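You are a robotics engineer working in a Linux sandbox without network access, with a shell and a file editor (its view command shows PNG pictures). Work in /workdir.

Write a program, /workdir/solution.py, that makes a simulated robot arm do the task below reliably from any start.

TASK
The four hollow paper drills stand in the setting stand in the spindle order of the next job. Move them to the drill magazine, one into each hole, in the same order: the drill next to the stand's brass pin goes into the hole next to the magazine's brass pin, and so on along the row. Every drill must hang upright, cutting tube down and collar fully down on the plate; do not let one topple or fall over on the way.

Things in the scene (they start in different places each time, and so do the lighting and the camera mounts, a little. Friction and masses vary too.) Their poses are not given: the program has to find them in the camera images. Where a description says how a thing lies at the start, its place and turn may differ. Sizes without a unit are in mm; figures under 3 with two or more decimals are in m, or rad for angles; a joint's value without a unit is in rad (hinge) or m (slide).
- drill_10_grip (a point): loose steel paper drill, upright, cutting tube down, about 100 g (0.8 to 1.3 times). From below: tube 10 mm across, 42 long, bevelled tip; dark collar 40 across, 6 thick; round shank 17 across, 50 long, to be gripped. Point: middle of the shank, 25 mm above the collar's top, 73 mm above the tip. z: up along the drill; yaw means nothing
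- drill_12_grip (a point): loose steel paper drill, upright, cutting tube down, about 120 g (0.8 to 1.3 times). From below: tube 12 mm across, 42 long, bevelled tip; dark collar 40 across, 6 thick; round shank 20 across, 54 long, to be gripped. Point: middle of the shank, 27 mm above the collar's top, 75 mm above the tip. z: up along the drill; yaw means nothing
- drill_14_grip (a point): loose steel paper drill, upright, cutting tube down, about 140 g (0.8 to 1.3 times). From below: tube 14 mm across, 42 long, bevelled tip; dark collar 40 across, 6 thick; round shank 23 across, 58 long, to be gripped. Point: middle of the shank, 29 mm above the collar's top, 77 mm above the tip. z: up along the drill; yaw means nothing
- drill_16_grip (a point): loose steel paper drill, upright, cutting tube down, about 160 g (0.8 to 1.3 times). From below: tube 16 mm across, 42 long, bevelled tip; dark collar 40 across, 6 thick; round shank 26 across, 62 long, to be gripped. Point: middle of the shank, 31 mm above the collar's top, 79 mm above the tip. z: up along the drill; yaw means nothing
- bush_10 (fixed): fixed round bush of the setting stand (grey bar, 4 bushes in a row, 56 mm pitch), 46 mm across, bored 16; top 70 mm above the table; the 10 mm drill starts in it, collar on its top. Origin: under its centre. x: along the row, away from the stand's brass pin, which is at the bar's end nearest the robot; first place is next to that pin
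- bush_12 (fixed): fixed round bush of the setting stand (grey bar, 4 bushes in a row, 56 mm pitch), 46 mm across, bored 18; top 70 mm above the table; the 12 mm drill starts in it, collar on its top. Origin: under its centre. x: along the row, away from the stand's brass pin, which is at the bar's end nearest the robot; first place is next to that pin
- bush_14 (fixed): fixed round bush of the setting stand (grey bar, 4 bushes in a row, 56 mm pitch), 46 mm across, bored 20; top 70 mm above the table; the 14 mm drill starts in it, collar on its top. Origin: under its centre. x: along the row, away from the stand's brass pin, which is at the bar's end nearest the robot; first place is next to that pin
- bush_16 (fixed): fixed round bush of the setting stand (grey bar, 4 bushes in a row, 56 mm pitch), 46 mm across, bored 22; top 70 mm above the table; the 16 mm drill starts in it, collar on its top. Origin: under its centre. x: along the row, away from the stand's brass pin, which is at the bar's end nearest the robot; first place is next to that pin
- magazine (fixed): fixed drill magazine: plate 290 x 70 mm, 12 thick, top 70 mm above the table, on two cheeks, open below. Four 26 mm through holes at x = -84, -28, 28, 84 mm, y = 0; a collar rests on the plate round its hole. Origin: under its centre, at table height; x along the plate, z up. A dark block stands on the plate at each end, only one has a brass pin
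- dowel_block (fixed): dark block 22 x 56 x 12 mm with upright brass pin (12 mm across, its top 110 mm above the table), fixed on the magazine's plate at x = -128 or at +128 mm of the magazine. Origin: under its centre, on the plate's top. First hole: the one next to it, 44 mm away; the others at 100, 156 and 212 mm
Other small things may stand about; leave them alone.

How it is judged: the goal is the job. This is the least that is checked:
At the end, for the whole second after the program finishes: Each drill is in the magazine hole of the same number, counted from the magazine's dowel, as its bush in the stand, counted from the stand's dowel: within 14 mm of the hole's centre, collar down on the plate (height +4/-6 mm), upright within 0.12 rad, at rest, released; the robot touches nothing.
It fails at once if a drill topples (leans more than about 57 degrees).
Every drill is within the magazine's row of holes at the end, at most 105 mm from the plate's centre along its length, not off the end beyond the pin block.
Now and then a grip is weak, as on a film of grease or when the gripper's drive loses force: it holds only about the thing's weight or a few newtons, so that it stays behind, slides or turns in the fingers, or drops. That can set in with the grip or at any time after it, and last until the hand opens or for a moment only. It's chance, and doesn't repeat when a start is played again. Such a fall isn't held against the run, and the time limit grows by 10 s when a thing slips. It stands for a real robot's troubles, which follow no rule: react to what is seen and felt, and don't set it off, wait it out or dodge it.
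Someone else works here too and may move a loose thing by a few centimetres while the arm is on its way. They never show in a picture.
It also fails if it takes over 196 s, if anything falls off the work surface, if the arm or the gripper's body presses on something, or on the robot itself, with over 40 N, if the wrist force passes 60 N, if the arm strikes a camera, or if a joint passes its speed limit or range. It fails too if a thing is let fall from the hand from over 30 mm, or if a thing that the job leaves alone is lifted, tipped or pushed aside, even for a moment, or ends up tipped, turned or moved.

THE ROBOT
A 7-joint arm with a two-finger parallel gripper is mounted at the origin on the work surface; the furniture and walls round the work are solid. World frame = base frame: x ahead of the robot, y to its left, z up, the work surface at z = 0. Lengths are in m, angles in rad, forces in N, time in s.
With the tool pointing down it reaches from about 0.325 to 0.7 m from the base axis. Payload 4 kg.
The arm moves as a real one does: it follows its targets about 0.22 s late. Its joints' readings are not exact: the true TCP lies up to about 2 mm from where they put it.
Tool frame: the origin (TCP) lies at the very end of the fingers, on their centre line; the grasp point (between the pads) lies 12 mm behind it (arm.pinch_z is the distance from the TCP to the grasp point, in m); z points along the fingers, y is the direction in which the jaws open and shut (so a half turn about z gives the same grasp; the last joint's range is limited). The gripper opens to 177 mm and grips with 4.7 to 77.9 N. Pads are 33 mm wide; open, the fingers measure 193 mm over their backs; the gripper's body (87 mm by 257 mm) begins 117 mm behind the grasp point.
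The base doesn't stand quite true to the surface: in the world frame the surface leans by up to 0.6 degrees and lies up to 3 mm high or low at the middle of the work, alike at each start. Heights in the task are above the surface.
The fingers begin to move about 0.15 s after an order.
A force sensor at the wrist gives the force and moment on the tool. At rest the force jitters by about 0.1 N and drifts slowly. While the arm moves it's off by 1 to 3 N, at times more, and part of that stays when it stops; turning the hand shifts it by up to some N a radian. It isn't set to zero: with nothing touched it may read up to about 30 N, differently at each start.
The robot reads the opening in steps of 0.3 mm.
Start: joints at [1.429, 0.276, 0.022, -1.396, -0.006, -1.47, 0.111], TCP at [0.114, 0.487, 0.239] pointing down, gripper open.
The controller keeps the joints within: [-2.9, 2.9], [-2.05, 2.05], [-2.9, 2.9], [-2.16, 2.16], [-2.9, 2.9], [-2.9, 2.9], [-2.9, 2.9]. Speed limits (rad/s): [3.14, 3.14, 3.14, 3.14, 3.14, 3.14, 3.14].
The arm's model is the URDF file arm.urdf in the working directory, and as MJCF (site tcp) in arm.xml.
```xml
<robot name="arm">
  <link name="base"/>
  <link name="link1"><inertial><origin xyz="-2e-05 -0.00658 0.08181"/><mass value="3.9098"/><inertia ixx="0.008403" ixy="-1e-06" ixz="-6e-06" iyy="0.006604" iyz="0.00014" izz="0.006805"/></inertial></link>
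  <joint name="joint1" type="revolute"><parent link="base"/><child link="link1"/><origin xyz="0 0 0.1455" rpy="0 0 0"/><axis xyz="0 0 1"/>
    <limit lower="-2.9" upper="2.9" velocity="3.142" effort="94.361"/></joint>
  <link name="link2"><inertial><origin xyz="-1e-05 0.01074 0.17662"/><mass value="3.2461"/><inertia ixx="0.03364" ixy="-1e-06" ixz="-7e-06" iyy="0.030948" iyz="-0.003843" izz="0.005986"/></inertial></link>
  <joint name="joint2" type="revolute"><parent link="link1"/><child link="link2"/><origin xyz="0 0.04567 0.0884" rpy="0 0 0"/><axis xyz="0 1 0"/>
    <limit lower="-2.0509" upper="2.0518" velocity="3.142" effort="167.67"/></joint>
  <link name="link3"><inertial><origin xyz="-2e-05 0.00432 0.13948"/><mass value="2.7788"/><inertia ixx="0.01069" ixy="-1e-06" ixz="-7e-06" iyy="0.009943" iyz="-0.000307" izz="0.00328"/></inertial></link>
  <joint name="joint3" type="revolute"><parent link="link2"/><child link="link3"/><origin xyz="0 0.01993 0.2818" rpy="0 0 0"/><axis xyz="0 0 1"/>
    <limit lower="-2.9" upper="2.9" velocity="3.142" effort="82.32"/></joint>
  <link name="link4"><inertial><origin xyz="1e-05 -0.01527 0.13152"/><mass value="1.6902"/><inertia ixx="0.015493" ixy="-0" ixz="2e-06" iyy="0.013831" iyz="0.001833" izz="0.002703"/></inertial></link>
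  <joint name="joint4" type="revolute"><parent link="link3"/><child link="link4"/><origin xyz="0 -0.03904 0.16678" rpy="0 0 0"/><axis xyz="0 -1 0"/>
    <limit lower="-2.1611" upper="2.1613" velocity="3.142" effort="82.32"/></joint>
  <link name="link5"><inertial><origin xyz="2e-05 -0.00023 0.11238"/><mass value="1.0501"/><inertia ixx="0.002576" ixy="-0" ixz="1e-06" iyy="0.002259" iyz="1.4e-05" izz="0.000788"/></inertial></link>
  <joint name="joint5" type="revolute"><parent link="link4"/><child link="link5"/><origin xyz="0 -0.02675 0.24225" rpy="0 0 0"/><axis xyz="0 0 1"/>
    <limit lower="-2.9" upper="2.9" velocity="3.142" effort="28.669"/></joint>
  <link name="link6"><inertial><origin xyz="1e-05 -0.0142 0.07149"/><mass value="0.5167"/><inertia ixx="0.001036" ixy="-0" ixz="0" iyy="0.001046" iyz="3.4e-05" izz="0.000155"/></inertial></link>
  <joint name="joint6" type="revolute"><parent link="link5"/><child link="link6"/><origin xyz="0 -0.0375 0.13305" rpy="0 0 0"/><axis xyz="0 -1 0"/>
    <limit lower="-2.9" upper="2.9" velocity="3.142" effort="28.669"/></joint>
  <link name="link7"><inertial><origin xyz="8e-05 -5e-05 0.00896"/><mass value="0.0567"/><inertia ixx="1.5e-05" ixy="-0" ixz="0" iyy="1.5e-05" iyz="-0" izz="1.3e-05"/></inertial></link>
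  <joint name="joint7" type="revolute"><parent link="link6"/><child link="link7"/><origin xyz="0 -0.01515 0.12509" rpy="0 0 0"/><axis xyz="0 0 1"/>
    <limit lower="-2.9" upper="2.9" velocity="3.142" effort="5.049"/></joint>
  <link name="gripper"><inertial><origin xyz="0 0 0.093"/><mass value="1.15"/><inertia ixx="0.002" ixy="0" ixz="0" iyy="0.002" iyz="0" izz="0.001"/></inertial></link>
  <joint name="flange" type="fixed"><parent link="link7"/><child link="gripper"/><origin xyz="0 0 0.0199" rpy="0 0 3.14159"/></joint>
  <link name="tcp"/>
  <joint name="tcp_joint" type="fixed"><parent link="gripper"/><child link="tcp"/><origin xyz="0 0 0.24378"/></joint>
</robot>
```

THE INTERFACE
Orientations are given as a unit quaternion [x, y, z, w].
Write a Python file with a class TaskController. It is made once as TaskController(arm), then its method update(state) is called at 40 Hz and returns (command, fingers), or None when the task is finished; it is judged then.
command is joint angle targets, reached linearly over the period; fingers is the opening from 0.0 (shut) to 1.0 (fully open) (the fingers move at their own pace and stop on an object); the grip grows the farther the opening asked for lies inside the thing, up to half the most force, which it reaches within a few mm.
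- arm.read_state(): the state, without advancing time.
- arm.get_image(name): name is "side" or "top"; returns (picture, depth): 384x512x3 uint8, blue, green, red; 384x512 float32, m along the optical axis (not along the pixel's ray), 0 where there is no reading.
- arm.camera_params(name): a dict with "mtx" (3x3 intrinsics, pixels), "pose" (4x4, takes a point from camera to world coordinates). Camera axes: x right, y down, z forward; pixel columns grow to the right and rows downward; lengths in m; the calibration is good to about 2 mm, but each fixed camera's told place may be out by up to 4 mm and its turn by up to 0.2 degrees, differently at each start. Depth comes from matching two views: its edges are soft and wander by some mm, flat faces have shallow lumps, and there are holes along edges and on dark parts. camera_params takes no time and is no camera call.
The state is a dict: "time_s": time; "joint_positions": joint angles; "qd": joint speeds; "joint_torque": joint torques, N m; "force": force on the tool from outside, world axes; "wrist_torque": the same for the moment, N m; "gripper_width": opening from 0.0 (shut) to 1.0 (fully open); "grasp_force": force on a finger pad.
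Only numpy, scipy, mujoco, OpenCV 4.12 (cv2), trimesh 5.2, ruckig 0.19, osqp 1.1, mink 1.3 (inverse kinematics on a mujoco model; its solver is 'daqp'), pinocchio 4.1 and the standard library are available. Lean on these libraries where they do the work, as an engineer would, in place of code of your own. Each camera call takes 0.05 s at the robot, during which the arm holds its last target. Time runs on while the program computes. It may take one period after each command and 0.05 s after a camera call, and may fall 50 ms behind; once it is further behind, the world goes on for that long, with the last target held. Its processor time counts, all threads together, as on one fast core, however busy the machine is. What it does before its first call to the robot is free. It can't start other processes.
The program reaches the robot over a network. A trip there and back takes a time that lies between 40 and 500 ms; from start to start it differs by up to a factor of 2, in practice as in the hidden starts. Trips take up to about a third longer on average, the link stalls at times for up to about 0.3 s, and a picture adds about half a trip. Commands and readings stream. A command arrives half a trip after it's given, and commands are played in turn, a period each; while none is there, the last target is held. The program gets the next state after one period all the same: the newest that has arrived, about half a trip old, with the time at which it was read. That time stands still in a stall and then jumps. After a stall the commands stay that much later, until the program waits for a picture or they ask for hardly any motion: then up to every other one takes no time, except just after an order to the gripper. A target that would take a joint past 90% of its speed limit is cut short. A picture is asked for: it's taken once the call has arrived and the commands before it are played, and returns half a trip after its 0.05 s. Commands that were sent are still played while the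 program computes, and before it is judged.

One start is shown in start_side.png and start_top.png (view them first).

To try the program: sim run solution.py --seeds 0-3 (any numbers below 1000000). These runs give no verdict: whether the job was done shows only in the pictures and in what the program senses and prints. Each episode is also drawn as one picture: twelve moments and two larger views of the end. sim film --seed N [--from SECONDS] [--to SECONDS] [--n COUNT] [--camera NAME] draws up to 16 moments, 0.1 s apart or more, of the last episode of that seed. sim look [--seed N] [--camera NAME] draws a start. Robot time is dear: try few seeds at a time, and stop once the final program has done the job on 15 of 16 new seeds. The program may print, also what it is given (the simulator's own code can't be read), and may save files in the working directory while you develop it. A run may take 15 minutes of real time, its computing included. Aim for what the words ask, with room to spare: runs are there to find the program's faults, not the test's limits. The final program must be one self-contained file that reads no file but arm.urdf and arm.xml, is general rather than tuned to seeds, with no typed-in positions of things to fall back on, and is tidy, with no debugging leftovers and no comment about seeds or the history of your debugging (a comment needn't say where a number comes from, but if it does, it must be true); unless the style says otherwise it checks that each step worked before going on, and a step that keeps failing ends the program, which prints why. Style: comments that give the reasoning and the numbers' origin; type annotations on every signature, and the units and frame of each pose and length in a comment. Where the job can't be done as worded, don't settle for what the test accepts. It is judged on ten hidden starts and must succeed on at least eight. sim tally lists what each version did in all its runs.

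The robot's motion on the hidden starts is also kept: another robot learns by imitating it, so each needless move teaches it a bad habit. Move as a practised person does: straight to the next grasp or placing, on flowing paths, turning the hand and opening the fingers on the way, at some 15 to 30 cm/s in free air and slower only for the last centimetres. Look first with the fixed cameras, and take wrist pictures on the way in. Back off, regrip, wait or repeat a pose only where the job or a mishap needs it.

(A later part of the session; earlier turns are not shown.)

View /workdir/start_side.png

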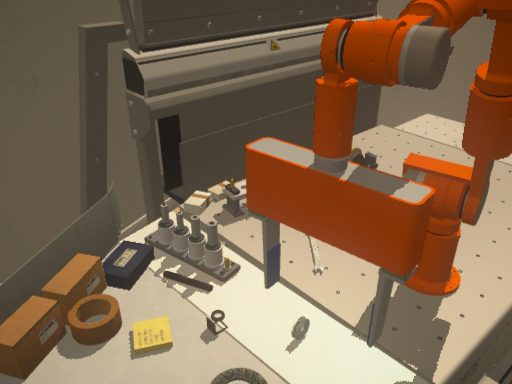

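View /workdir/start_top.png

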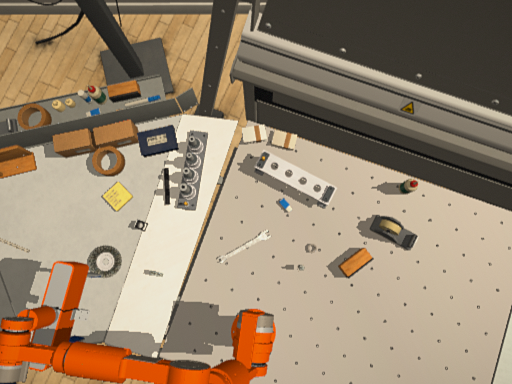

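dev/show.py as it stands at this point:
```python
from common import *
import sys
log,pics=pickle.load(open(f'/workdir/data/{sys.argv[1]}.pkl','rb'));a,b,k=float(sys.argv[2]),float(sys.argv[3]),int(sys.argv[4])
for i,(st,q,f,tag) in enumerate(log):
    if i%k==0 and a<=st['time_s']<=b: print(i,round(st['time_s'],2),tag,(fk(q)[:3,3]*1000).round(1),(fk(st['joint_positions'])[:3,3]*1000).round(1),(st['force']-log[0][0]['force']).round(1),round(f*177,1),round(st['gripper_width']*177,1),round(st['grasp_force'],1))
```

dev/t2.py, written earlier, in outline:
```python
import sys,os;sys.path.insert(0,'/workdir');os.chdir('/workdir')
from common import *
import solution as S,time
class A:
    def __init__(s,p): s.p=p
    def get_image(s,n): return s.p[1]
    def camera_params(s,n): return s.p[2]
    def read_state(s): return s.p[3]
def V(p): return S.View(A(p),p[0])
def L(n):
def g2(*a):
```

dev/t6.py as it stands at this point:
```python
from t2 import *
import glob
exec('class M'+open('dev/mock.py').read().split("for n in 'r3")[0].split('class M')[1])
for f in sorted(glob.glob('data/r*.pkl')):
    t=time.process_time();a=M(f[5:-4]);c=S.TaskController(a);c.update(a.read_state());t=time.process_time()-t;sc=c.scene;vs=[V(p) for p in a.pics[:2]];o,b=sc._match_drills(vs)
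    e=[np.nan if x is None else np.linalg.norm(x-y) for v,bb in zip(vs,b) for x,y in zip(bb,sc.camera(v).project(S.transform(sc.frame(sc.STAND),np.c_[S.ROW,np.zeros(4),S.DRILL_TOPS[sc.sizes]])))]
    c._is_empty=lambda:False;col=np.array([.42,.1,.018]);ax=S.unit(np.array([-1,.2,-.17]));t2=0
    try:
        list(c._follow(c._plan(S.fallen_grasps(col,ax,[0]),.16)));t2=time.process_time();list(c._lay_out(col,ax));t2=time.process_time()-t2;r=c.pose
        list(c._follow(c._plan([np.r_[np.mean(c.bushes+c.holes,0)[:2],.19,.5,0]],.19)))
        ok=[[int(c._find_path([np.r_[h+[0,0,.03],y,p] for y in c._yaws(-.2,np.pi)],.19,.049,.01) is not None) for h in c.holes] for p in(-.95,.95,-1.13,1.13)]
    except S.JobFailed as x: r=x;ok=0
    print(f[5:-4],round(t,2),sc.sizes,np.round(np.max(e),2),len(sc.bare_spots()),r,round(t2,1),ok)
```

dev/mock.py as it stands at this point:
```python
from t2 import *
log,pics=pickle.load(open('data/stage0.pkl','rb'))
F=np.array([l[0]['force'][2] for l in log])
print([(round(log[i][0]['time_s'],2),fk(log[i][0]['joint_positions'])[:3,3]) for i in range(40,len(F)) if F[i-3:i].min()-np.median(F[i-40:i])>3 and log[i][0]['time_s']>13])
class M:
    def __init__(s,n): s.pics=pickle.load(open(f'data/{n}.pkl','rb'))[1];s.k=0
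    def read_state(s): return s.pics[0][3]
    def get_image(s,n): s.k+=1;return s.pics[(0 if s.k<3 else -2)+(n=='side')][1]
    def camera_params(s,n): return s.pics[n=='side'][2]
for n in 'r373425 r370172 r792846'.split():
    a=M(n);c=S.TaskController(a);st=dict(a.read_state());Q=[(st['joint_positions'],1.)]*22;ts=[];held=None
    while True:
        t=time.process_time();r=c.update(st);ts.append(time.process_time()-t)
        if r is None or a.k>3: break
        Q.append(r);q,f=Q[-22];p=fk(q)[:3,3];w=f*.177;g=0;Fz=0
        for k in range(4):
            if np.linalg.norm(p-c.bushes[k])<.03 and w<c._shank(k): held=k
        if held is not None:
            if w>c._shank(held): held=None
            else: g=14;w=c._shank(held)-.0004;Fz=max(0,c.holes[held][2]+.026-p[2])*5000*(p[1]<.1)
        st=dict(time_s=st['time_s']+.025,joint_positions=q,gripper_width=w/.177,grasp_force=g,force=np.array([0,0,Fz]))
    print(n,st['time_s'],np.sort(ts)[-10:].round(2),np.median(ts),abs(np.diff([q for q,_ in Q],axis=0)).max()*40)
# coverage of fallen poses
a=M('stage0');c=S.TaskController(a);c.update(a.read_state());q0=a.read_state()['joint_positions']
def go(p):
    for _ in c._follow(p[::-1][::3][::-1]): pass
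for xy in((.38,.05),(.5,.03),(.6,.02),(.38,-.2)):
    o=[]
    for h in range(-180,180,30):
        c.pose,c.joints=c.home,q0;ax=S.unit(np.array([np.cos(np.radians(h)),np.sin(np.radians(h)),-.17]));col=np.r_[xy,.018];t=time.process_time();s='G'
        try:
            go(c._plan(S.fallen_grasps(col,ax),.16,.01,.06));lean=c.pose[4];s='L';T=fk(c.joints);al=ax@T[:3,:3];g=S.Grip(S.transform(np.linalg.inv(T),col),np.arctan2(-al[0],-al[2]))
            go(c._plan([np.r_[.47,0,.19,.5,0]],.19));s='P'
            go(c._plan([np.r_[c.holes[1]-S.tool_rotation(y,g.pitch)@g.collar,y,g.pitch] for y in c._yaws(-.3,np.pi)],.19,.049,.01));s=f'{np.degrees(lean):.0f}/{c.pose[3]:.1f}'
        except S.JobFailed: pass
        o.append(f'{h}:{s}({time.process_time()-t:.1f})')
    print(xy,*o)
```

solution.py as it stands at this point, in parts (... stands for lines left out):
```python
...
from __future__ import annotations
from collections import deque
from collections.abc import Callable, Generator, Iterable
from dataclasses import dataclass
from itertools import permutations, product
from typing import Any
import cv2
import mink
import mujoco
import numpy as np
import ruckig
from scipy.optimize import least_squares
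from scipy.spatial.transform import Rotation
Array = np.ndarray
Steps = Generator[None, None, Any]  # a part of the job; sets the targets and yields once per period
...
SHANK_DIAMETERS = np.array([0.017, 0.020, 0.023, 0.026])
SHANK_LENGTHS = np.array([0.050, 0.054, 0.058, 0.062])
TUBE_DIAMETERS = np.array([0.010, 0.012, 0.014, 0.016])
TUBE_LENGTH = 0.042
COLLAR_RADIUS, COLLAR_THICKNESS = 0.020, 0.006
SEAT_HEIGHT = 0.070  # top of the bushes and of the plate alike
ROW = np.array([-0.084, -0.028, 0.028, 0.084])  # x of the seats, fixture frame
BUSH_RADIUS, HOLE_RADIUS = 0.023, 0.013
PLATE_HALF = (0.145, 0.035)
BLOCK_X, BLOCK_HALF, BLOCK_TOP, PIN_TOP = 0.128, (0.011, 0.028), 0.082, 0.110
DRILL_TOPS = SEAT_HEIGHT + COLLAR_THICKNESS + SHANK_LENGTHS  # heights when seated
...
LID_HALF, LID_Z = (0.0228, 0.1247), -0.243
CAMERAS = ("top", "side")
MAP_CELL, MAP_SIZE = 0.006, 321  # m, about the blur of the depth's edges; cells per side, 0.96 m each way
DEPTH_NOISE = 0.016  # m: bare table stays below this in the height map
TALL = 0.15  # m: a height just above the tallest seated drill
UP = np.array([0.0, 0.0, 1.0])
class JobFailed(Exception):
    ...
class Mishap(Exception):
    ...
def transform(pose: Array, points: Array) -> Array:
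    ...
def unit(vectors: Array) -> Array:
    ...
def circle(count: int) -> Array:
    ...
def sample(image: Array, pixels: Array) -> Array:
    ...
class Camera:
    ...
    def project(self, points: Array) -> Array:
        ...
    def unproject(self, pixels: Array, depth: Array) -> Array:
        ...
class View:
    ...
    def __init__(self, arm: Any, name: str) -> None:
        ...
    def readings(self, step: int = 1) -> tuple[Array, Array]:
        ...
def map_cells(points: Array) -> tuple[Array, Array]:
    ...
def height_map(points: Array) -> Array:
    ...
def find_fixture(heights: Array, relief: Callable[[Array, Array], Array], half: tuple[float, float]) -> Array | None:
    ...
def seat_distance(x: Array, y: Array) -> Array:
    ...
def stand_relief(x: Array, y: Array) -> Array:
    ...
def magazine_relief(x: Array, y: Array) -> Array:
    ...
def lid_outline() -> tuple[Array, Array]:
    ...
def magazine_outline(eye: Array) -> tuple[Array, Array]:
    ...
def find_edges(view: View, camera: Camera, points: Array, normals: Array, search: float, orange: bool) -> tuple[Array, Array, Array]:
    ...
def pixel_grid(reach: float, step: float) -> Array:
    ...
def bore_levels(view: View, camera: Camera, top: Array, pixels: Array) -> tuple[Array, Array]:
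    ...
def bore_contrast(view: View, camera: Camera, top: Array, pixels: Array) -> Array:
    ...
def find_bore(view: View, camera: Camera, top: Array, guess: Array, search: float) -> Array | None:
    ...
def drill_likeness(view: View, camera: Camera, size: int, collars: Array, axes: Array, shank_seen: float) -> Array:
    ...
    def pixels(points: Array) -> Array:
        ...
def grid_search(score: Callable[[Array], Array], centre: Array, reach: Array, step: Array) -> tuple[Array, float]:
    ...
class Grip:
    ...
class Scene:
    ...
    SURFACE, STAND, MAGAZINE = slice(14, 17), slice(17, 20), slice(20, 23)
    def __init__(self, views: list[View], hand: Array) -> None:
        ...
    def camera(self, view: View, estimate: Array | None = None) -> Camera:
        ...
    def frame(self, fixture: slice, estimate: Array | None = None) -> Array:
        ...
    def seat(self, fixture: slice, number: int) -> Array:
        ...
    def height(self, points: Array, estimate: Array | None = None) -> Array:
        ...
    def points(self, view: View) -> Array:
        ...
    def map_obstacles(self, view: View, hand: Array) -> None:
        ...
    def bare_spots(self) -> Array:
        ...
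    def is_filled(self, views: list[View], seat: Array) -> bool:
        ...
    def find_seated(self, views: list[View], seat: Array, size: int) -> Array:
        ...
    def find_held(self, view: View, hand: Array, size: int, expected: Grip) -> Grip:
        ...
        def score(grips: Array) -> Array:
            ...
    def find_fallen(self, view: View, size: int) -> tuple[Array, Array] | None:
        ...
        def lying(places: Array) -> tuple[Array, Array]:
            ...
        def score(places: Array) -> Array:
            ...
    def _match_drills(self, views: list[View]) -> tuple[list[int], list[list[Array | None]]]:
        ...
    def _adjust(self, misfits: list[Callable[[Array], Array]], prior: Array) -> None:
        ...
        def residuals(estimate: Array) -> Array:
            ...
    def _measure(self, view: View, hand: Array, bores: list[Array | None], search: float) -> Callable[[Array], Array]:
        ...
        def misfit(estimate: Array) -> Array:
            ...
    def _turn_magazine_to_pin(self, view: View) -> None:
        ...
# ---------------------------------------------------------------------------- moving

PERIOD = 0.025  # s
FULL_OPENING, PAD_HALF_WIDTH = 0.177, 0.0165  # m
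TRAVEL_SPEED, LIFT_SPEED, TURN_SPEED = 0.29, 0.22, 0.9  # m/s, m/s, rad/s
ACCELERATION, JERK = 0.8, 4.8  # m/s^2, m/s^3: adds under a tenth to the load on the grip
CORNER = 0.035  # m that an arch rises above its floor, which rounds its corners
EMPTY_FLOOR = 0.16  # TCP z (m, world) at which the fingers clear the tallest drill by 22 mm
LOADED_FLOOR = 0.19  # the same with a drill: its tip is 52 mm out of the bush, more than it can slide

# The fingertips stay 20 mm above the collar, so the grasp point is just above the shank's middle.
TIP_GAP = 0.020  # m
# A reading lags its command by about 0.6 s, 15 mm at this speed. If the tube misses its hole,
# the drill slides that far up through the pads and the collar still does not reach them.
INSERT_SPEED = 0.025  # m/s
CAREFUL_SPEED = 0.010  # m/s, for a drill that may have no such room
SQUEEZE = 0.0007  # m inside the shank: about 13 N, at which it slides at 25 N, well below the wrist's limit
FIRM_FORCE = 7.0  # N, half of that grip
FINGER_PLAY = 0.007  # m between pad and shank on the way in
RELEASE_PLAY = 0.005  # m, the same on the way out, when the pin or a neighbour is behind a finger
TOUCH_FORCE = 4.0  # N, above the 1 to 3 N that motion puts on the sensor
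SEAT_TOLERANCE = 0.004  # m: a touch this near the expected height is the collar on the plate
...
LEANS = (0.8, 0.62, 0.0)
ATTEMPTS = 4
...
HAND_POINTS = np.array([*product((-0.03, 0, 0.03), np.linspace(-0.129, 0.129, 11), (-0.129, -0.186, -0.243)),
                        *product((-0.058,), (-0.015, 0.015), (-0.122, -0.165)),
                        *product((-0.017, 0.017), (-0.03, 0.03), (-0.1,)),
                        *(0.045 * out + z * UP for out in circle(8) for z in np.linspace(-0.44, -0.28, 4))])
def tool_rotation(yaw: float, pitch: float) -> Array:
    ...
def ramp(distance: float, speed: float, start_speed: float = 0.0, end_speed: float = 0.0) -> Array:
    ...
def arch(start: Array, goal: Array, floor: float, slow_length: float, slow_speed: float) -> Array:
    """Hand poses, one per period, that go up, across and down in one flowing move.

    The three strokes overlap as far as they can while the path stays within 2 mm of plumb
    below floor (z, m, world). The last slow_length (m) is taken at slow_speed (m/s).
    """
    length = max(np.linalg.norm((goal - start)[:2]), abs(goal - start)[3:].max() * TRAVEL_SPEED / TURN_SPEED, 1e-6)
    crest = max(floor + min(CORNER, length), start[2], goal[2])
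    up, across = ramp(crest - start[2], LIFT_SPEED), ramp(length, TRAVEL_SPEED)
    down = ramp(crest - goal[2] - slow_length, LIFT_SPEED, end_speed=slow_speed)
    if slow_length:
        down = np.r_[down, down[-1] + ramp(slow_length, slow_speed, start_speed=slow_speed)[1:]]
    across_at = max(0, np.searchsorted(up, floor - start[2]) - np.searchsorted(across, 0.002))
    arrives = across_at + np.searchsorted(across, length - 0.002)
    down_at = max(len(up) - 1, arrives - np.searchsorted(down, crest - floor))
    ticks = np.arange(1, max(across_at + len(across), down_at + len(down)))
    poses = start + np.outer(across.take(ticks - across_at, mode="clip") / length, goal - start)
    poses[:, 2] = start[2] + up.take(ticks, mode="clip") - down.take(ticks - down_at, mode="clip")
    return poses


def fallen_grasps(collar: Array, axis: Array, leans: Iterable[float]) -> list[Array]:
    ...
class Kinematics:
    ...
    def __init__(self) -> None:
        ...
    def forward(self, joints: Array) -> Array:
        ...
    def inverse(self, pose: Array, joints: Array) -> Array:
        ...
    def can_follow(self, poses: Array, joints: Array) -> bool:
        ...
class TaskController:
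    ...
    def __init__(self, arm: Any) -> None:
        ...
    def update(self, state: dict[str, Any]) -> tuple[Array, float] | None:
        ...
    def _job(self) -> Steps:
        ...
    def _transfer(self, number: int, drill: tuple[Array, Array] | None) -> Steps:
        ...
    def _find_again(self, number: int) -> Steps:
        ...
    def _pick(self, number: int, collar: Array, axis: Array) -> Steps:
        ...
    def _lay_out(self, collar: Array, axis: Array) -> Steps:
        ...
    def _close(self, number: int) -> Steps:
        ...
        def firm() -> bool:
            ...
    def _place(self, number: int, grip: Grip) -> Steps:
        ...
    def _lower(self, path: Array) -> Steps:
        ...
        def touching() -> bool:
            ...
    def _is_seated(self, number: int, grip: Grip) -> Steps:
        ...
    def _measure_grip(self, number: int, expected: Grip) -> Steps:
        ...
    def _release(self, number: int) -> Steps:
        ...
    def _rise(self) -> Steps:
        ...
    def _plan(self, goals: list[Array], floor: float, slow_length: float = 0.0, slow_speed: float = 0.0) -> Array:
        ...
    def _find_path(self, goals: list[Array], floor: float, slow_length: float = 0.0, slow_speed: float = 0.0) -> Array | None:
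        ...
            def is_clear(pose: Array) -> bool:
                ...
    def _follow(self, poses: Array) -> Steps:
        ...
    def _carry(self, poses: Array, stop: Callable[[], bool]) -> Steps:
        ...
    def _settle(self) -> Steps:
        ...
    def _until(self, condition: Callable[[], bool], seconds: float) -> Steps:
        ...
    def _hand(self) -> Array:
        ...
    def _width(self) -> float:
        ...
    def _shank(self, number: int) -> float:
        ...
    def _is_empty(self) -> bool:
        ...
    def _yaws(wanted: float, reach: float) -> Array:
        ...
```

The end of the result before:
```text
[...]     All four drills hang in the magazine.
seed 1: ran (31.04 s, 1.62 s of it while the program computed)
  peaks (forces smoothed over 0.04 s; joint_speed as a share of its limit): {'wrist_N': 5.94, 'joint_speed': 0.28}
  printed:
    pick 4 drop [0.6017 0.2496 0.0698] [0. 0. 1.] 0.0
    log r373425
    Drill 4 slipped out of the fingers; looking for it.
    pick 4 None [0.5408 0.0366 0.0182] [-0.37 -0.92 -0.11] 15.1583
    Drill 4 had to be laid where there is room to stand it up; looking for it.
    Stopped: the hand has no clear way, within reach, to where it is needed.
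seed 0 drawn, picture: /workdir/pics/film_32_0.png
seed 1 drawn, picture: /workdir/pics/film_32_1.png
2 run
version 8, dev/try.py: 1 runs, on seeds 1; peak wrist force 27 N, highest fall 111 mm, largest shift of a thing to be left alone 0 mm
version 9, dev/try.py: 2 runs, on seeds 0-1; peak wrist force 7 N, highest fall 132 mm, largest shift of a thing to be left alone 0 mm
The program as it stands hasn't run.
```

```bash
cd /workdir/dev; cp ../data/r373425.pkl ../data/inj2.pkl; python show.py inj2 22 32 30; cat > t7.py <<'E'
from t2 import *
exec('class M'+open('dev/mock.py').read().split("for n in 'r3")[0].split('class M')[1])
a=M('inj2');c=S.TaskController(a);c.update(a.read_state());print([(p[0],p[4]) for p in a.pics]);c.scene.map_obstacles(V(a.pics[4]),c._hand())
log=pickle.load(open('data/inj2.pkl','rb'))[0];q=log[-1][1];T=fk(q);p=np.r_[T[:3,3],np.arctan2(T[1,0],T[0,0]),0];path=S.arch(p,c.home,.16,0,0);print(p,q,c.kinematics.can_follow(path,q),np.hypot(*path[:,:2].T).min())
print(min(((P:=g[:3]+S.HAND_POINTS@S.tool_rotation(*g[3:]).T)[:,2]-c.scene.heights[S.map_cells(P)]).min() for g in path))
E
python t7.py
```

View /workdir/pics/film_32_0.png

```text
690 22.27 _transfer_pick_pick_lay_out_carry_follow [529.1   7.8 180.1] [528.6   8.8  40. ] [ 1.9  0.6 -2. ] 25.3 25.7 16.6
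720 23.02 _transfer_pick_pick_lay_out_carry_follow [ 441.2 -136.1  225. ] [524.1  -0.2 196.3] [ 0.9  1.  -1.6] 25.3 25.7 16.6
750 23.76 _transfer_pick_pick_lay_out_carry_follow [ 336.5 -307.5  210. ] [ 428.7 -159.7  225.4] [ 0.3 -0.  -1.6] 25.3 25.7 16.6
780 24.5 _transfer_pick_pick_lay_out_carry_follow [ 330.2 -317.7   51.7] [ 334.3 -311.1  197.3] [ 1.  -1.  -1.7] 25.3 25.7 16.6
810 25.28 _transfer_pick_pick_lay_out_carry_follow [ 330.2 -317.7    1.3] [ 330.5 -318.5   37.4] [ 0.1  0.1 -2.4] 25.3 25.7 16.6
840 26.02 _transfer_rise_follow [ 330.2 -317.7    0.5] [ 330.3 -318.     1.6] [ 0.1 -0.  -0. ] 36.0 32.4 0.0
870 26.76 _transfer_rise_follow [ 330.2 -317.7  119.6] [ 329.5 -317.1    1.6] [-0.1 -0.2 -0.7] 36.0 36.0 0.0
900 27.52 _transfer_find_again_settle_until [ 330.2 -317.7  190. ] [ 330.7 -318.1  140.9] [-0.2 -0.7  1. ] 36.0 36.0 0.0
[('top', 0), ('side', 0), ('top', 306), ('side', 306), ('top', 470), ('side', 470), ('top', 924), ('side', 924)]
[ 0.3302 -0.3177  0.19    0.1889  0.    ] [-0.6505  0.2063  0.     -1.6182 -0.     -1.3171 -0.8394] True 0.2351765535195322
0.2410006338548346
```

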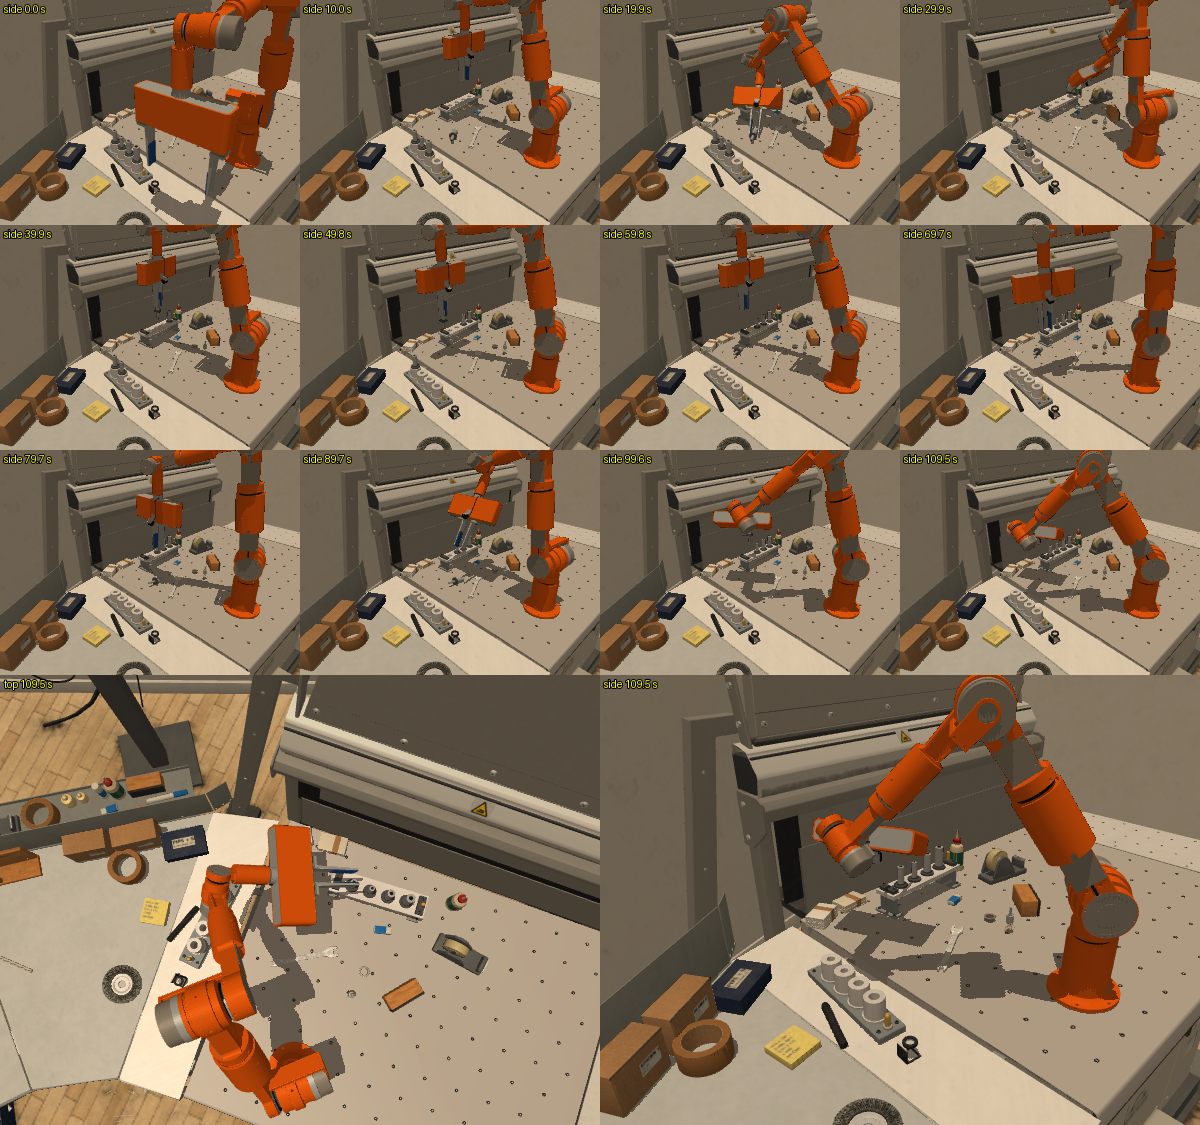

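```bash
cd /workdir; python - <<'E'
s=open('solution.py').read()
a='''    poses = start + np.outer(across.take(ticks - across_at, mode="clip") / length, goal - start)
'''
assert a in s
s=s.replace(a,'''    share = across.take(ticks - across_at, mode="clip") / length
    poses = start + np.outer(share, goal - start)
    radius = np.linalg.norm(poses[:, :2], axis=1)
    bow = max(0.0, min(BASE_BERTH, radius[0], radius[-1]) - radius.min())
    poses[:, :2] += bow * np.sin(np.pi * share)[:, None] * unit(poses[:, :2])
''').replace("EMPTY_FLOOR = 0.16","BASE_BERTH = 0.40  # m from the base's axis; a way that would cut in closer bows outwards\nEMPTY_FLOOR = 0.16")
open('solution.py','w').write(s)
E
(cat solution.py; sed "s/__FAULTS__/['drop',None,'stay','drop']/" dev/inject.py; cat dev/wrap.py) > dev/try.py; sim run dev/try.py --seeds 1-1; awk 'length>120{print NR": "$0}' solution.py; sed -n 1,135p solution.py
```

```text
seed 1: ran (140.02 s, 4.33 s of it while the program computed)
  peaks (forces smoothed over 0.04 s; joint_speed as a share of its limit): {'wrist_N': 12.19, 'joint_speed': 0.51}
  printed:
    pick 4 drop [0.6017 0.2496 0.0698] [0. 0. 1.] 0.0
    log r373425
    Drill 4 slipped out of the fingers; looking for it.
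    pick 4 None [0.5424 0.0378 0.0182] [-0.31 -0.94 -0.11] 14.85
    Drill 4 had to be laid where there is room to stand it up; looking for it.
    pick 4 None [ 0.3576 -0.286   0.0157] [-0.97 -0.22 -0.11] 33.0917
      expected Grip(collar=array([ 0.02543645, -0.        ,  0.01202362]), pitch=np.float64(1.0633212165593677)) seen Grip(collar=array([0.02210311, 0.        , 0.01135695]), pitch=np.float64(1.078876772114924))
    pick 3 None [0.5457 0.251  0.0696] [0. 0. 1.] 51.9083
    pick 2 stay [0.4898 0.2523 0.0695] [0. 0. 1.] 61.8583
    Drill 2 slipped out of the fingers; looking for it.
    pick 2 None [0.49   0.2515 0.0695] [0. 0. 1.] 68.6
    pick 1 drop [0.4338 0.2537 0.0694] [0. 0. 1.] 78.2833
    Drill 1 slipped out of the fingers; looking for it.
    pick 1 None [0.4487 0.0807 0.0183] [ 0.16 -0.96 -0.22] 91.7917
    Drill 1 had to be laid where there is room to stand it up; looking for it.
    pick 1 None [0.5733 0.0159 0.0182] [-0.37 -0.9  -0.22] 112.6167
    The grip on drill 1 is weak.
    Drill 1 was not between the fingers; looking for it.
    pick 1 None [0.5707 0.0198 0.0182] [-0.43 -0.87 -0.22] 129.3917
    Drill 1 was not between the fingers; looking for it.
    Stopped: drill 1 was missed or lost 4 times.
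seed 1 drawn, picture: /workdir/pics/film_33_1.png
1 run
204: def find_edges(view: View, camera: Camera, points: Array, normals: Array, search: float, orange: bool) -> tuple[Array, Array, Array]:
399:         usable = (room > 0.07) & (abs(np.hypot(x, y) - 0.48) < 0.1) & (x > 0.1)  # the longest drill ends 68 mm from its collar
430:         (x, z, pitch), likeness = grid_search(score, centre, np.array([0.03, 0.04, 0.7]), np.array([0.002, 0.002, 0.07]))
446:             return collars, unit(np.c_[np.cos(places[:, 2]), np.sin(places[:, 2]), np.full(len(places), -np.tan(slope))])
457:             place, likeness = grid_search(score, middle * [1, 1, 0], np.array([0.024, 0.024, np.pi]), np.array([0.003, 0.003, 0.1]))
485:         bores = [[find_bore(view, view.told, tops[1, 1], guess, 1.0) for guess in guesses[view.index]] for view in views]
517:         found, rim_pixels, rim_across = find_edges(view, camera, transform(frame, rims), normals @ frame[:3, :3].T, min(search, 3.0), False)
530:         bare = (abs(self.height(points)) < 0.004 + 0.002 * search) & (np.linalg.norm(points[:, :2] - between, axis=1) < 0.55)
672:             step = mink.solve_ik(self.configuration, [self.tool, self.posture], 1.0, "daqp", damping=1e-5, limits=self.limits)
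784:             goals = [np.r_[place, yaw, 0] for yaw in self._yaws(self.scene.estimate[Scene.STAND][2], 0.7)]  # jaws across the row
788:                      if self.scene.heights[map_cells(goal[:3] + fingers @ tool_rotation(*goal[3:]).T)].max() < DEPTH_NOISE]
855:             goals = [np.r_[hole - tool_rotation(yaw, grip.pitch) @ grip.collar + [shift * np.cos(yaw), shift * np.sin(yaw), -0.002], yaw, grip.pitch]
895:         yield from self._follow(self.pose + np.outer(ramp(max(hand[2, 3] - self.pose[2], 0.0), LIFT_SPEED), [0, 0, 0.5, 0, 0]))
928:             yield from self._follow(self.pose + np.outer(ramp(LOADED_FLOOR - self.pose[2], LIFT_SPEED), [0, 0, 1, 0, 0]))
937:     def _find_path(self, goals: list[Array], floor: float, slow_length: float = 0.0, slow_speed: float = 0.0) -> Array | None:
"""Move four paper drills from the setting stand to the magazine, keeping their order.

One look with both cameras finds the fixtures and corrects the cameras against the hand.
Each drill is then gripped by its shank, carried in one arch and lowered until its collar
is felt on the plate. A drill that shifts in the fingers is measured there; one that stays
behind or falls is looked for and picked up again.

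Units are m, rad, N and s. A "height" is measured from the work surface. A "hand pose" is
the TCP's x, y, z (m, world), its yaw, and its pitch about the jaws' axis (rad; at pitch 0
the fingers point down).
"""
from __future__ import annotations

from collections import deque
from collections.abc import Callable, Generator, Iterable
from dataclasses import dataclass
from itertools import permutations, product
from typing import Any

import cv2
import mink
import mujoco
import numpy as np
import ruckig
from scipy.optimize import least_squares
from scipy.spatial.transform import Rotation

Array = np.ndarray
Steps = Generator[None, None, Any]  # a part of the job; sets the targets and yields once per period

# Sizes from the task description, m.
SHANK_DIAMETERS = np.array([0.017, 0.020, 0.023, 0.026])
SHANK_LENGTHS = np.array([0.050, 0.054, 0.058, 0.062])
TUBE_DIAMETERS = np.array([0.010, 0.012, 0.014, 0.016])
TUBE_LENGTH = 0.042
COLLAR_RADIUS, COLLAR_THICKNESS = 0.020, 0.006
SEAT_HEIGHT = 0.070  # top of the bushes and of the plate alike
ROW = np.array([-0.084, -0.028, 0.028, 0.084])  # x of the seats, fixture frame
BUSH_RADIUS, HOLE_RADIUS = 0.023, 0.013
PLATE_HALF = (0.145, 0.035)
BLOCK_X, BLOCK_HALF, BLOCK_TOP, PIN_TOP = 0.128, (0.011, 0.028), 0.082, 0.110
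DRILL_TOPS = SEAT_HEIGHT + COLLAR_THICKNESS + SHANK_LENGTHS  # heights when seated

# The grey lid of the gripper's body, m, tool frame: half sizes and z. Fitted to
# pictures of the hand in five poses.
LID_HALF, LID_Z = (0.0228, 0.1247), -0.243
CAMERAS = ("top", "side")
MAP_CELL, MAP_SIZE = 0.006, 321  # m, about the blur of the depth's edges; cells per side, 0.96 m each way
DEPTH_NOISE = 0.016  # m: bare table stays below this in the height map
TALL = 0.15  # m: a height just above the tallest seated drill
UP = np.array([0.0, 0.0, 1.0])


class JobFailed(Exception):
    """The job cannot go on; the message says why."""


class Mishap(Exception):
    """The hand is without the drill it should hold; the message says how."""


def transform(pose: Array, points: Array) -> Array:
    """Take points (m) from the frame of a 4x4 pose to the frame the pose is given in."""
    return np.asarray(points) @ pose[:3, :3].T + pose[:3, 3]


def unit(vectors: Array) -> Array:
    """The vectors scaled to length 1."""
    return vectors / np.linalg.norm(vectors, axis=-1, keepdims=True)


def circle(count: int) -> Array:
    """Evenly spread unit vectors in the xy plane."""
    angles = np.arange(count) * 2 * np.pi / count
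    return np.c_[np.cos(angles), np.sin(angles), np.zeros(count)]


def sample(image: Array, pixels: Array) -> Array:
    """Read an image at fractional (column, row) positions."""
    if pixels.size == 0:
        return np.zeros(pixels.shape[:-1])
    table = pixels.reshape(len(pixels), -1, 2).astype(np.float32)
    values = cv2.remap(image, table, None, cv2.INTER_LINEAR, borderMode=cv2.BORDER_REPLICATE)
    return values.reshape(pixels.shape[:-1] + image.shape[2:])


# ---------------------------------------------------------------------------- seeing


@dataclass
class Camera:
    """A pinhole camera."""

    mtx: Array  # intrinsics, pixels
    pose: Array  # camera to world, m

    def project(self, points: Array) -> Array:
        """World points (m) to (column, row)."""
        local = (points - self.pose[:3, 3]) @ self.pose[:3, :3]
        return local[..., :2] / local[..., 2:] * np.diag(self.mtx)[:2] + self.mtx[:2, 2]

    def unproject(self, pixels: Array, depth: Array) -> Array:
        """(column, row) and depth along the optical axis (m) to world points (m)."""
        xy = (pixels - self.mtx[:2, 2]) / np.diag(self.mtx)[:2] * depth[..., None]
        return transform(self.pose, np.concatenate([xy, depth[..., None]], axis=-1))


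class View:
    """One picture, with the camera as it is told."""

    def __init__(self, arm: Any, name: str) -> None:
        picture, self.depth = arm.get_image(name)  # depth: m along the optical axis
        params = arm.camera_params(name)
        self.index = CAMERAS.index(name)
        self.told = Camera(np.array(params["mtx"]), np.array(params["pose"]))
        self.colour = picture.astype(np.float32)
        self.grey = self.colour.mean(axis=2)

    def readings(self, step: int = 1) -> tuple[Array, Array]:
        """(column, row) and depth (m) of every step-th pixel that has a depth."""
        rows, columns = np.array(np.nonzero(self.depth[::step, ::step])) * step
        return np.c_[columns, rows].astype(float), self.depth[rows, columns].astype(float)


def map_cells(points: Array) -> tuple[Array, Array]:
    """Rows and columns of the height map under points (m, world); far points go to its border."""
    cells = (np.round(points[..., :2] / MAP_CELL).astype(int) + MAP_SIZE // 2).clip(0, MAP_SIZE - 1)
    return cells[..., 1], cells[..., 0]


def height_map(points: Array) -> Array:
    """The highest z (m, world) of the points (m, world) in each cell of a grid round the base."""
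    heights = np.zeros((MAP_SIZE, MAP_SIZE), np.float32)
    np.maximum.at(heights, map_cells(points), points[:, 2].astype(np.float32))
    return heights
```

```bash
cd /workdir/dev; cp ../data/r373425.pkl ../data/inj3.pkl; python show.py inj3 114 141 6 | grep -E "close|release" | cut -c1-150; sim film --seed 1 --from 118.5 --to 124 --n 6
```

```text
4062 118.14 _transfer_pick_pick_close_until [561.9 -11.6   3.2] [563.2 -12.   44.9] [ 0.4  0.9 -0.9] 16.3 31.1 0.0
4068 118.32 _transfer_pick_pick_close_until [561.9 -11.6   3.2] [563.  -11.2  23.1] [ 1.1 -0.1  0.1] 16.3 31.1 0.0
4074 118.47 _transfer_pick_pick_close_until [561.9 -11.6   3.2] [562.5 -11.3  11.4] [0.6 0.4 0.1] 16.3 31.1 0.1
4080 118.62 _transfer_pick_pick_close_until [561.9 -11.6   3.2] [562.3 -11.3   5.8] [ 0.4  0.2 -0.1] 16.3 31.1 0.3
4086 118.77 _transfer_pick_pick_close_until [561.9 -11.6   3.2] [562.1 -11.2   3.9] [-0.3 -0.2  0.1] 16.3 18.7 0.0
4092 118.91 _transfer_pick_pick_close_until [561.9 -11.6   3.2] [562.1 -11.2   3.4] [0.4 0.1 0.5] 16.3 16.5 0.2
4098 119.07 _transfer_pick_pick_close_until [561.9 -11.6   3.2] [562.  -11.3   3.3] [ 0.1 -0.   0.7] 16.3 16.2 0.2
4104 119.22 _transfer_pick_pick_close_until [561.9 -11.6   3.2] [562.1 -11.2   3.2] [0.2 0.1 1. ] 16.3 16.2 0.2
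4110 119.22 _transfer_pick_pick_close_until [561.9 -11.6   3.2] [562.1 -11.2   3.2] [0.2 0.1 1. ] 16.3 16.2 0.2
4116 119.51 _transfer_pick_pick_close_release_until [561.9 -11.6   3.2] [561.9 -11.5   3.1] [0.  0.4 0.3] 27.0 16.2 0.0
4122 119.67 _transfer_pick_pick_close_release_until [561.9 -11.6   3.2] [561.8 -11.6   3.1] [-0.3  0.2  0.3] 27.0 16.2 0.0
4128 119.83 _transfer_pick_pick_close_release_until [561.9 -11.6   3.2] [561.8 -11.6   3.1] [-0.2  0.4  0.2] 27.0 16.2 0.0
4134 119.97 _transfer_pick_pick_close_release_until [561.9 -11.6   3.2] [561.8 -11.6   3. ] [-0.  -0.   0.2] 27.0 16.2 0.0
4140 120.1 _transfer_pick_pick_close_until [561.9 -11.6   3.2] [561.8 -11.6   3.1] [-0.2  0.1  0.3] 16.3 24.3 0.0
4146 120.26 _transfer_pick_pick_close_until [561.9 -11.6   3.2] [561.8 -11.6   3.1] [-0.3  0.3  0.1] 16.3 27.0 0.0
4152 120.42 _transfer_pick_pick_close_until [561.9 -11.6   3.2] [561.7 -11.6   3. ] [ 0.   0.2 -0.1] 16.3 27.0 0.0
4158 120.58 _transfer_pick_pick_close_until [561.9 -11.6   3.2] [561.8 -11.6   3.1] [-0.   0.2  0.2] 16.3 27.0 0.0
4164 120.71 _transfer_pick_pick_close_until [561.9 -11.6   3.2] [561.8 -11.6   3.1] [-0.2  0.1  0.1] 16.3 20.0 0.0
4170 120.87 _transfer_pick_pick_close_until [561.9 -11.6   3.2] [561.8 -11.6   3.1] [0.1 0.2 0. ] 16.3 16.5 0.0
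4176 121.02 _transfer_pick_pick_close_until [561.9 -11.6   3.2] [561.8 -11.6   3.1] [0.3 0.2 0.2] 16.3 16.2 0.0
4182 121.15 _transfer_pick_pick_close_until [561.9 -11.6   3.2] [561.8 -11.6   3.1] [0.3 0.2 0.4] 16.3 16.2 0.0
4188 121.33 _transfer_pick_pick_close_until [561.9 -11.6   3.2] [561.8 -11.7   3.1] [0.2 0.1 0.5] 16.3 16.2 0.0
4194 121.47 _transfer_pick_pick_close_until [561.9 -11.6   3.2] [561.8 -11.6   3.1] [ 0.1 -0.1  0.4] 16.3 16.2 0.0
4200 121.77 _transfer_release_until [561.9 -11.6   3.2] [561.8 -11.6   3.1] [0.2 0.3 0.1] 27.0 16.2 0.0
4206 121.88 _transfer_release_until [561.9 -11.6   3.2] [561.8 -11.6   3.1] [0.2 0.3 0.2] 27.0 16.2 0.0
4212 122.06 _transfer_release_until [561.9 -11.6   3.2] [561.8 -11.6   3.1] [0.2 0.2 0.4] 27.0 17.8 0.0
4602 135.08 _transfer_pick_pick_close_until [557.5  -6.9   3.2] [561.1  -4.7  50.9] [-0.2  0.8  0.1] 16.3 31.1 0.0
4608 135.25 _transfer_pick_pick_close_until [557.5  -6.9   3.2] [560.5  -3.6  26.9] [-0.3 -0.7  0.1] 16.3 31.1 0.1
4614 135.38 _transfer_pick_pick_close_until [557.5  -6.9   3.2] [559.5  -4.3  15.7] [0.1 0.3 0.5] 16.3 31.1 0.3
4620 135.54 _transfer_pick_pick_close_until [557.5  -6.9   3.2] [558.3  -5.4   6.9] [0.2 0.3 0.9] 16.3 31.1 0.1
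4626 135.68 _transfer_pick_pick_close_until [557.5  -6.9   3.2] [558.   -6.2   4.4] [ 0.6 -0.1  0.6] 16.3 21.1 0.1
4632 135.84 _transfer_pick_pick_close_until [557.5  -6.9   3.2] [557.7  -6.4   3.5] [0.2 0.1 0.1] 16.3 16.5 0.0
4638 135.99 _transfer_pick_pick_close_until [557.5  -6.9   3.2] [557.6  -6.4   3.3] [ 0.1 -0.  -0.1] 16.3 16.2 0.0
4644 136.12 _transfer_pick_pick_close_until [557.5  -6.9   3.2] [557.6  -6.7   3.3] [ 0.3 -0.1  0.2] 16.3 16.2 0.0
4650 136.28 _transfer_pick_pick_close_until [557.5  -6.9   3.2] [557.5  -6.8   3.2] [0.1 0.1 0.2] 16.3 16.2 0.0
4656 136.43 _transfer_release_until [557.5  -6.9   3.2] [557.5  -7.    3.2] [0.3 0.3 0.2] 27.0 16.2 0.0
4662 136.6 _transfer_release_until [557.5  -6.9   3.2] [557.5  -7.    3.2] [0.1 0.1 0.2] 27.0 16.2 0.0
4668 136.72 _transfer_release_until [557.5  -6.9   3.2] [557.5  -7.    3.2] [-0.   0.4  0. ] 27.0 16.2 0.0
4674 136.89 _transfer_release_until [557.5  -6.9   3.2] [557.5  -7.    3.2] [0.1 0.3 0.1] 27.0 16.2 0.0
picture: /workdir/dev/pics/part_0_1.png
```

```bash
cd /workdir/dev; rm -rf pics; cat > t8.py <<'E'
from t2 import *
out=[]
for name,sizes in(('inj3',[3,3,0,0,0]),):
  log,pics,sc=L(name)
  for p,sz in zip([p for p in pics[2:] if p[0]=='top' and fk(p[3]['joint_positions'])[1,3]>.45],sizes):
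    v=V(p);c,a=sc.find_fallen(v,sz);px=sc.camera(v).project(np.array([c,c+a*.056]));u,w=(px[0]-24).astype(int)
    im=cv2.resize(p[1][0][w:w+48,u:u+48],None,fx=8,fy=8,interpolation=0)
    for x in px: cv2.circle(im,tuple(((x-[u,w]+.5)*8).astype(int)),3,(0,0,255),-1)
    z=cloud(p[1][1],p[2])[w:w+48,u:u+48,2];out.append(np.vstack([im,cv2.resize(cv2.applyColorMap(np.clip((z+.01)/.06*255,0,255).astype('u1'),cv2.COLORMAP_TURBO),None,fx=8,fy=8,interpolation=0)]))
cv2.imwrite('pics/zoom.png',np.hstack(out))
E
python t8.py; python show.py inj3 96 108 14 | cut -c1-150
```

View /workdir/pics/zoom.png

```text
    search [ 0.542   0.0378 -1.886 ] 0.61 0.22
    search [ 0.3576 -0.286  -2.9194] 0.6 0.12
    search [ 0.7122 -0.0817 -0.3638] 0.46 0.1
    search [ 0.5767 -0.4522 -0.4416] 0.33 0.08
    search [ 0.4487  0.0807 -1.4083] 0.69 0.08
    search [ 0.8507 -0.0046 -1.4194] 0.5 0.1
    search [ 0.5733  0.0158 -1.986 ] 0.66 0.09
    search [ 0.712  -0.0818 -0.3638] 0.45 0.09
    search [ 0.6259  0.5833 -1.3638] 0.43 0.08
    search [ 0.5706  0.0197 -2.0305] 0.67 0.08
3318 96.14 _transfer_pick_pick_follow [381.6 154.9 236.8] [307.8 256.8 237.2] [0.7 1.1 0.3] 31.0 31.1 0.0
3332 96.51 _transfer_pick_pick_follow [417.5 103.4 236.5] [346.9 201.2 236.9] [-1.2 -0.5 -0.1] 31.0 31.1 0.0
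3346 96.88 _transfer_pick_pick_follow [448.2  59.  192.2] [386.3 147.4 236.9] [-1.5 -0.6  0.5] 31.0 31.1 0.0
3360 97.21 _transfer_pick_pick_follow [453.5  51.4 115.5] [419.3  98.5 233.6] [-1.3  0.9 -0.1] 31.0 31.1 0.0
3374 97.55 _transfer_pick_pick_follow [453.5  51.4  40.1] [449.2  59.1 187.1] [-0.6  0.3  2.6] 31.0 31.1 0.0
3388 97.92 _transfer_pick_pick_follow [453.5  51.4   7.8] [455.3  51.3 108.2] [ 1.3  0.3 -0.6] 31.0 31.1 0.0
3402 98.35 _transfer_pick_pick_close_until [453.5  51.4   3.3] [455.1  51.3  27.8] [-0.1  0.9 -0.4] 16.3 31.1 0.1
3416 98.69 _transfer_pick_pick_close_until [453.5  51.4   3.3] [454.  51.   6.] [-0.3  0.8  0.3] 16.3 31.1 0.1
3430 99.04 _transfer_pick_pick_lay_out_carry_follow [453.5  51.4   4.1] [453.5  51.2   3.7] [-0.6 -0.2  2.4] 16.3 16.8 14.9
3444 99.38 _transfer_pick_pick_lay_out_carry_follow [453.5  51.4  53.7] [453.5  51.1   3.6] [-0.5 -0.1  5.1] 16.3 16.8 14.9
3458 99.74 _transfer_pick_pick_lay_out_carry_follow [453.5  51.4 130.6] [449.9  50.7   6.9] [-1.   1.2 -1.3] 16.3 16.8 14.9
3472 100.08 _transfer_pick_pick_lay_out_carry_follow [455.   51.1 205.3] [452.8  51.8  64.7] [-1.4  1.1 -0.2] 16.3 16.8 14.9
3486 100.43 _transfer_pick_pick_lay_out_carry_follow [468.6  48.6 225. ] [453.3  53.2 140.7] [-0.7  0.4 -0.4] 16.3 16.8 14.9
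3500 100.78 _transfer_pick_pick_lay_out_carry_follow [485.7  45.5 225. ] [457.3  53.7 207.2] [-0.7  0.7 -0. ] 16.3 16.8 14.9
3514 101.14 _transfer_pick_pick_lay_out_carry_follow [502.7  42.3 225. ] [471.1  51.1 223.8] [-1.3  0.4  0.2] 16.3 16.8 14.9
3528 101.49 _transfer_pick_pick_lay_out_carry_follow [519.8  39.2 225. ] [487.6  48.2 224.4] [-0.1  0.3 -0.9] 16.3 16.8 14.9
3542 101.84 _transfer_pick_pick_lay_out_carry_follow [536.9  36.1 225. ] [504.7  45.2 224.4] [-0.3  0.3  0.2] 16.3 16.8 14.9
3556 102.19 _transfer_pick_pick_lay_out_carry_follow [553.9  32.9 225. ] [521.8  42.2 224.4] [-0.3  0.3 -0.2] 16.3 16.8 14.9
3570 102.54 _transfer_pick_pick_lay_out_carry_follow [571.   29.8 225. ] [538.9  39.3 224.5] [-0.6 -0.1 -0.2] 16.3 16.8 14.9
3584 102.89 _transfer_pick_pick_lay_out_carry_follow [586.4  27.  216.2] [555.9  36.3 224.5] [-0.7 -0.9 -0.6] 16.3 16.8 14.9
3598 103.24 _transfer_pick_pick_lay_out_carry_follow [589.7  26.4 147.9] [573.   33.3 224.4] [-0.2 -0.1 -0.5] 16.3 16.8 14.9
3612 103.74 _transfer_pick_pick_lay_out_carry_follow [589.7  26.4  71.4] [590.1  30.8 180. ] [-0.4  0.5  0.6] 16.3 16.8 14.9
3626 104.08 _transfer_pick_pick_lay_out_carry_follow [589.7  26.4  16.3] [590.8  29.3 130.7] [ 0.6  0.6 -0.3] 16.3 16.8 14.9
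3640 104.44 _transfer_pick_pick_lay_out_carry_follow [589.7  26.4   6.9] [591.   29.2  59.7] [ 1.   0.4 -0.3] 16.3 16.8 14.9
3654 104.79 _transfer_release_until [589.7  26.4   3.1] [590.2  28.1  17.5] [ 0.1 -0.2 -1.3] 27.0 16.8 14.9
3668 105.12 _transfer_release_until [589.7  26.4   3.1] [589.9  26.8   6.4] [ 0.2 -0.1 -1. ] 27.0 16.8 14.9
3682 105.48 _transfer_rise_follow [589.7  26.4   7.3] [589.9  26.4   3.4] [ 0.3  0.4 -0.2] 27.0 26.8 0.0
3696 105.83 _transfer_rise_follow [589.7  26.4  69.2] [589.7  26.3   3.1] [ 0.2  0.2 -0.1] 27.0 27.0 0.0
3710 106.19 _transfer_rise_follow [589.7  26.4 145.7] [586.5  25.9  12.5] [ 0.1  0.2 -1. ] 27.0 27.0 0.0
3724 106.54 _transfer_rise_follow [589.7  26.4 189.7] [589.5  26.4  78.9] [-0.1 -1.3  0.6] 27.0 27.0 0.0
3738 106.89 _transfer_find_again_settle_until [589.7  26.4 190. ] [590.   26.4 153.3] [-0.7 -0.6  1. ] 27.0 27.0 0.0
3752 107.25 _transfer_find_again_settle_until [589.7  26.4 190. ] [589.5  26.3 186.9] [0.2 0.3 0.7] 27.0 27.0 0.0
```

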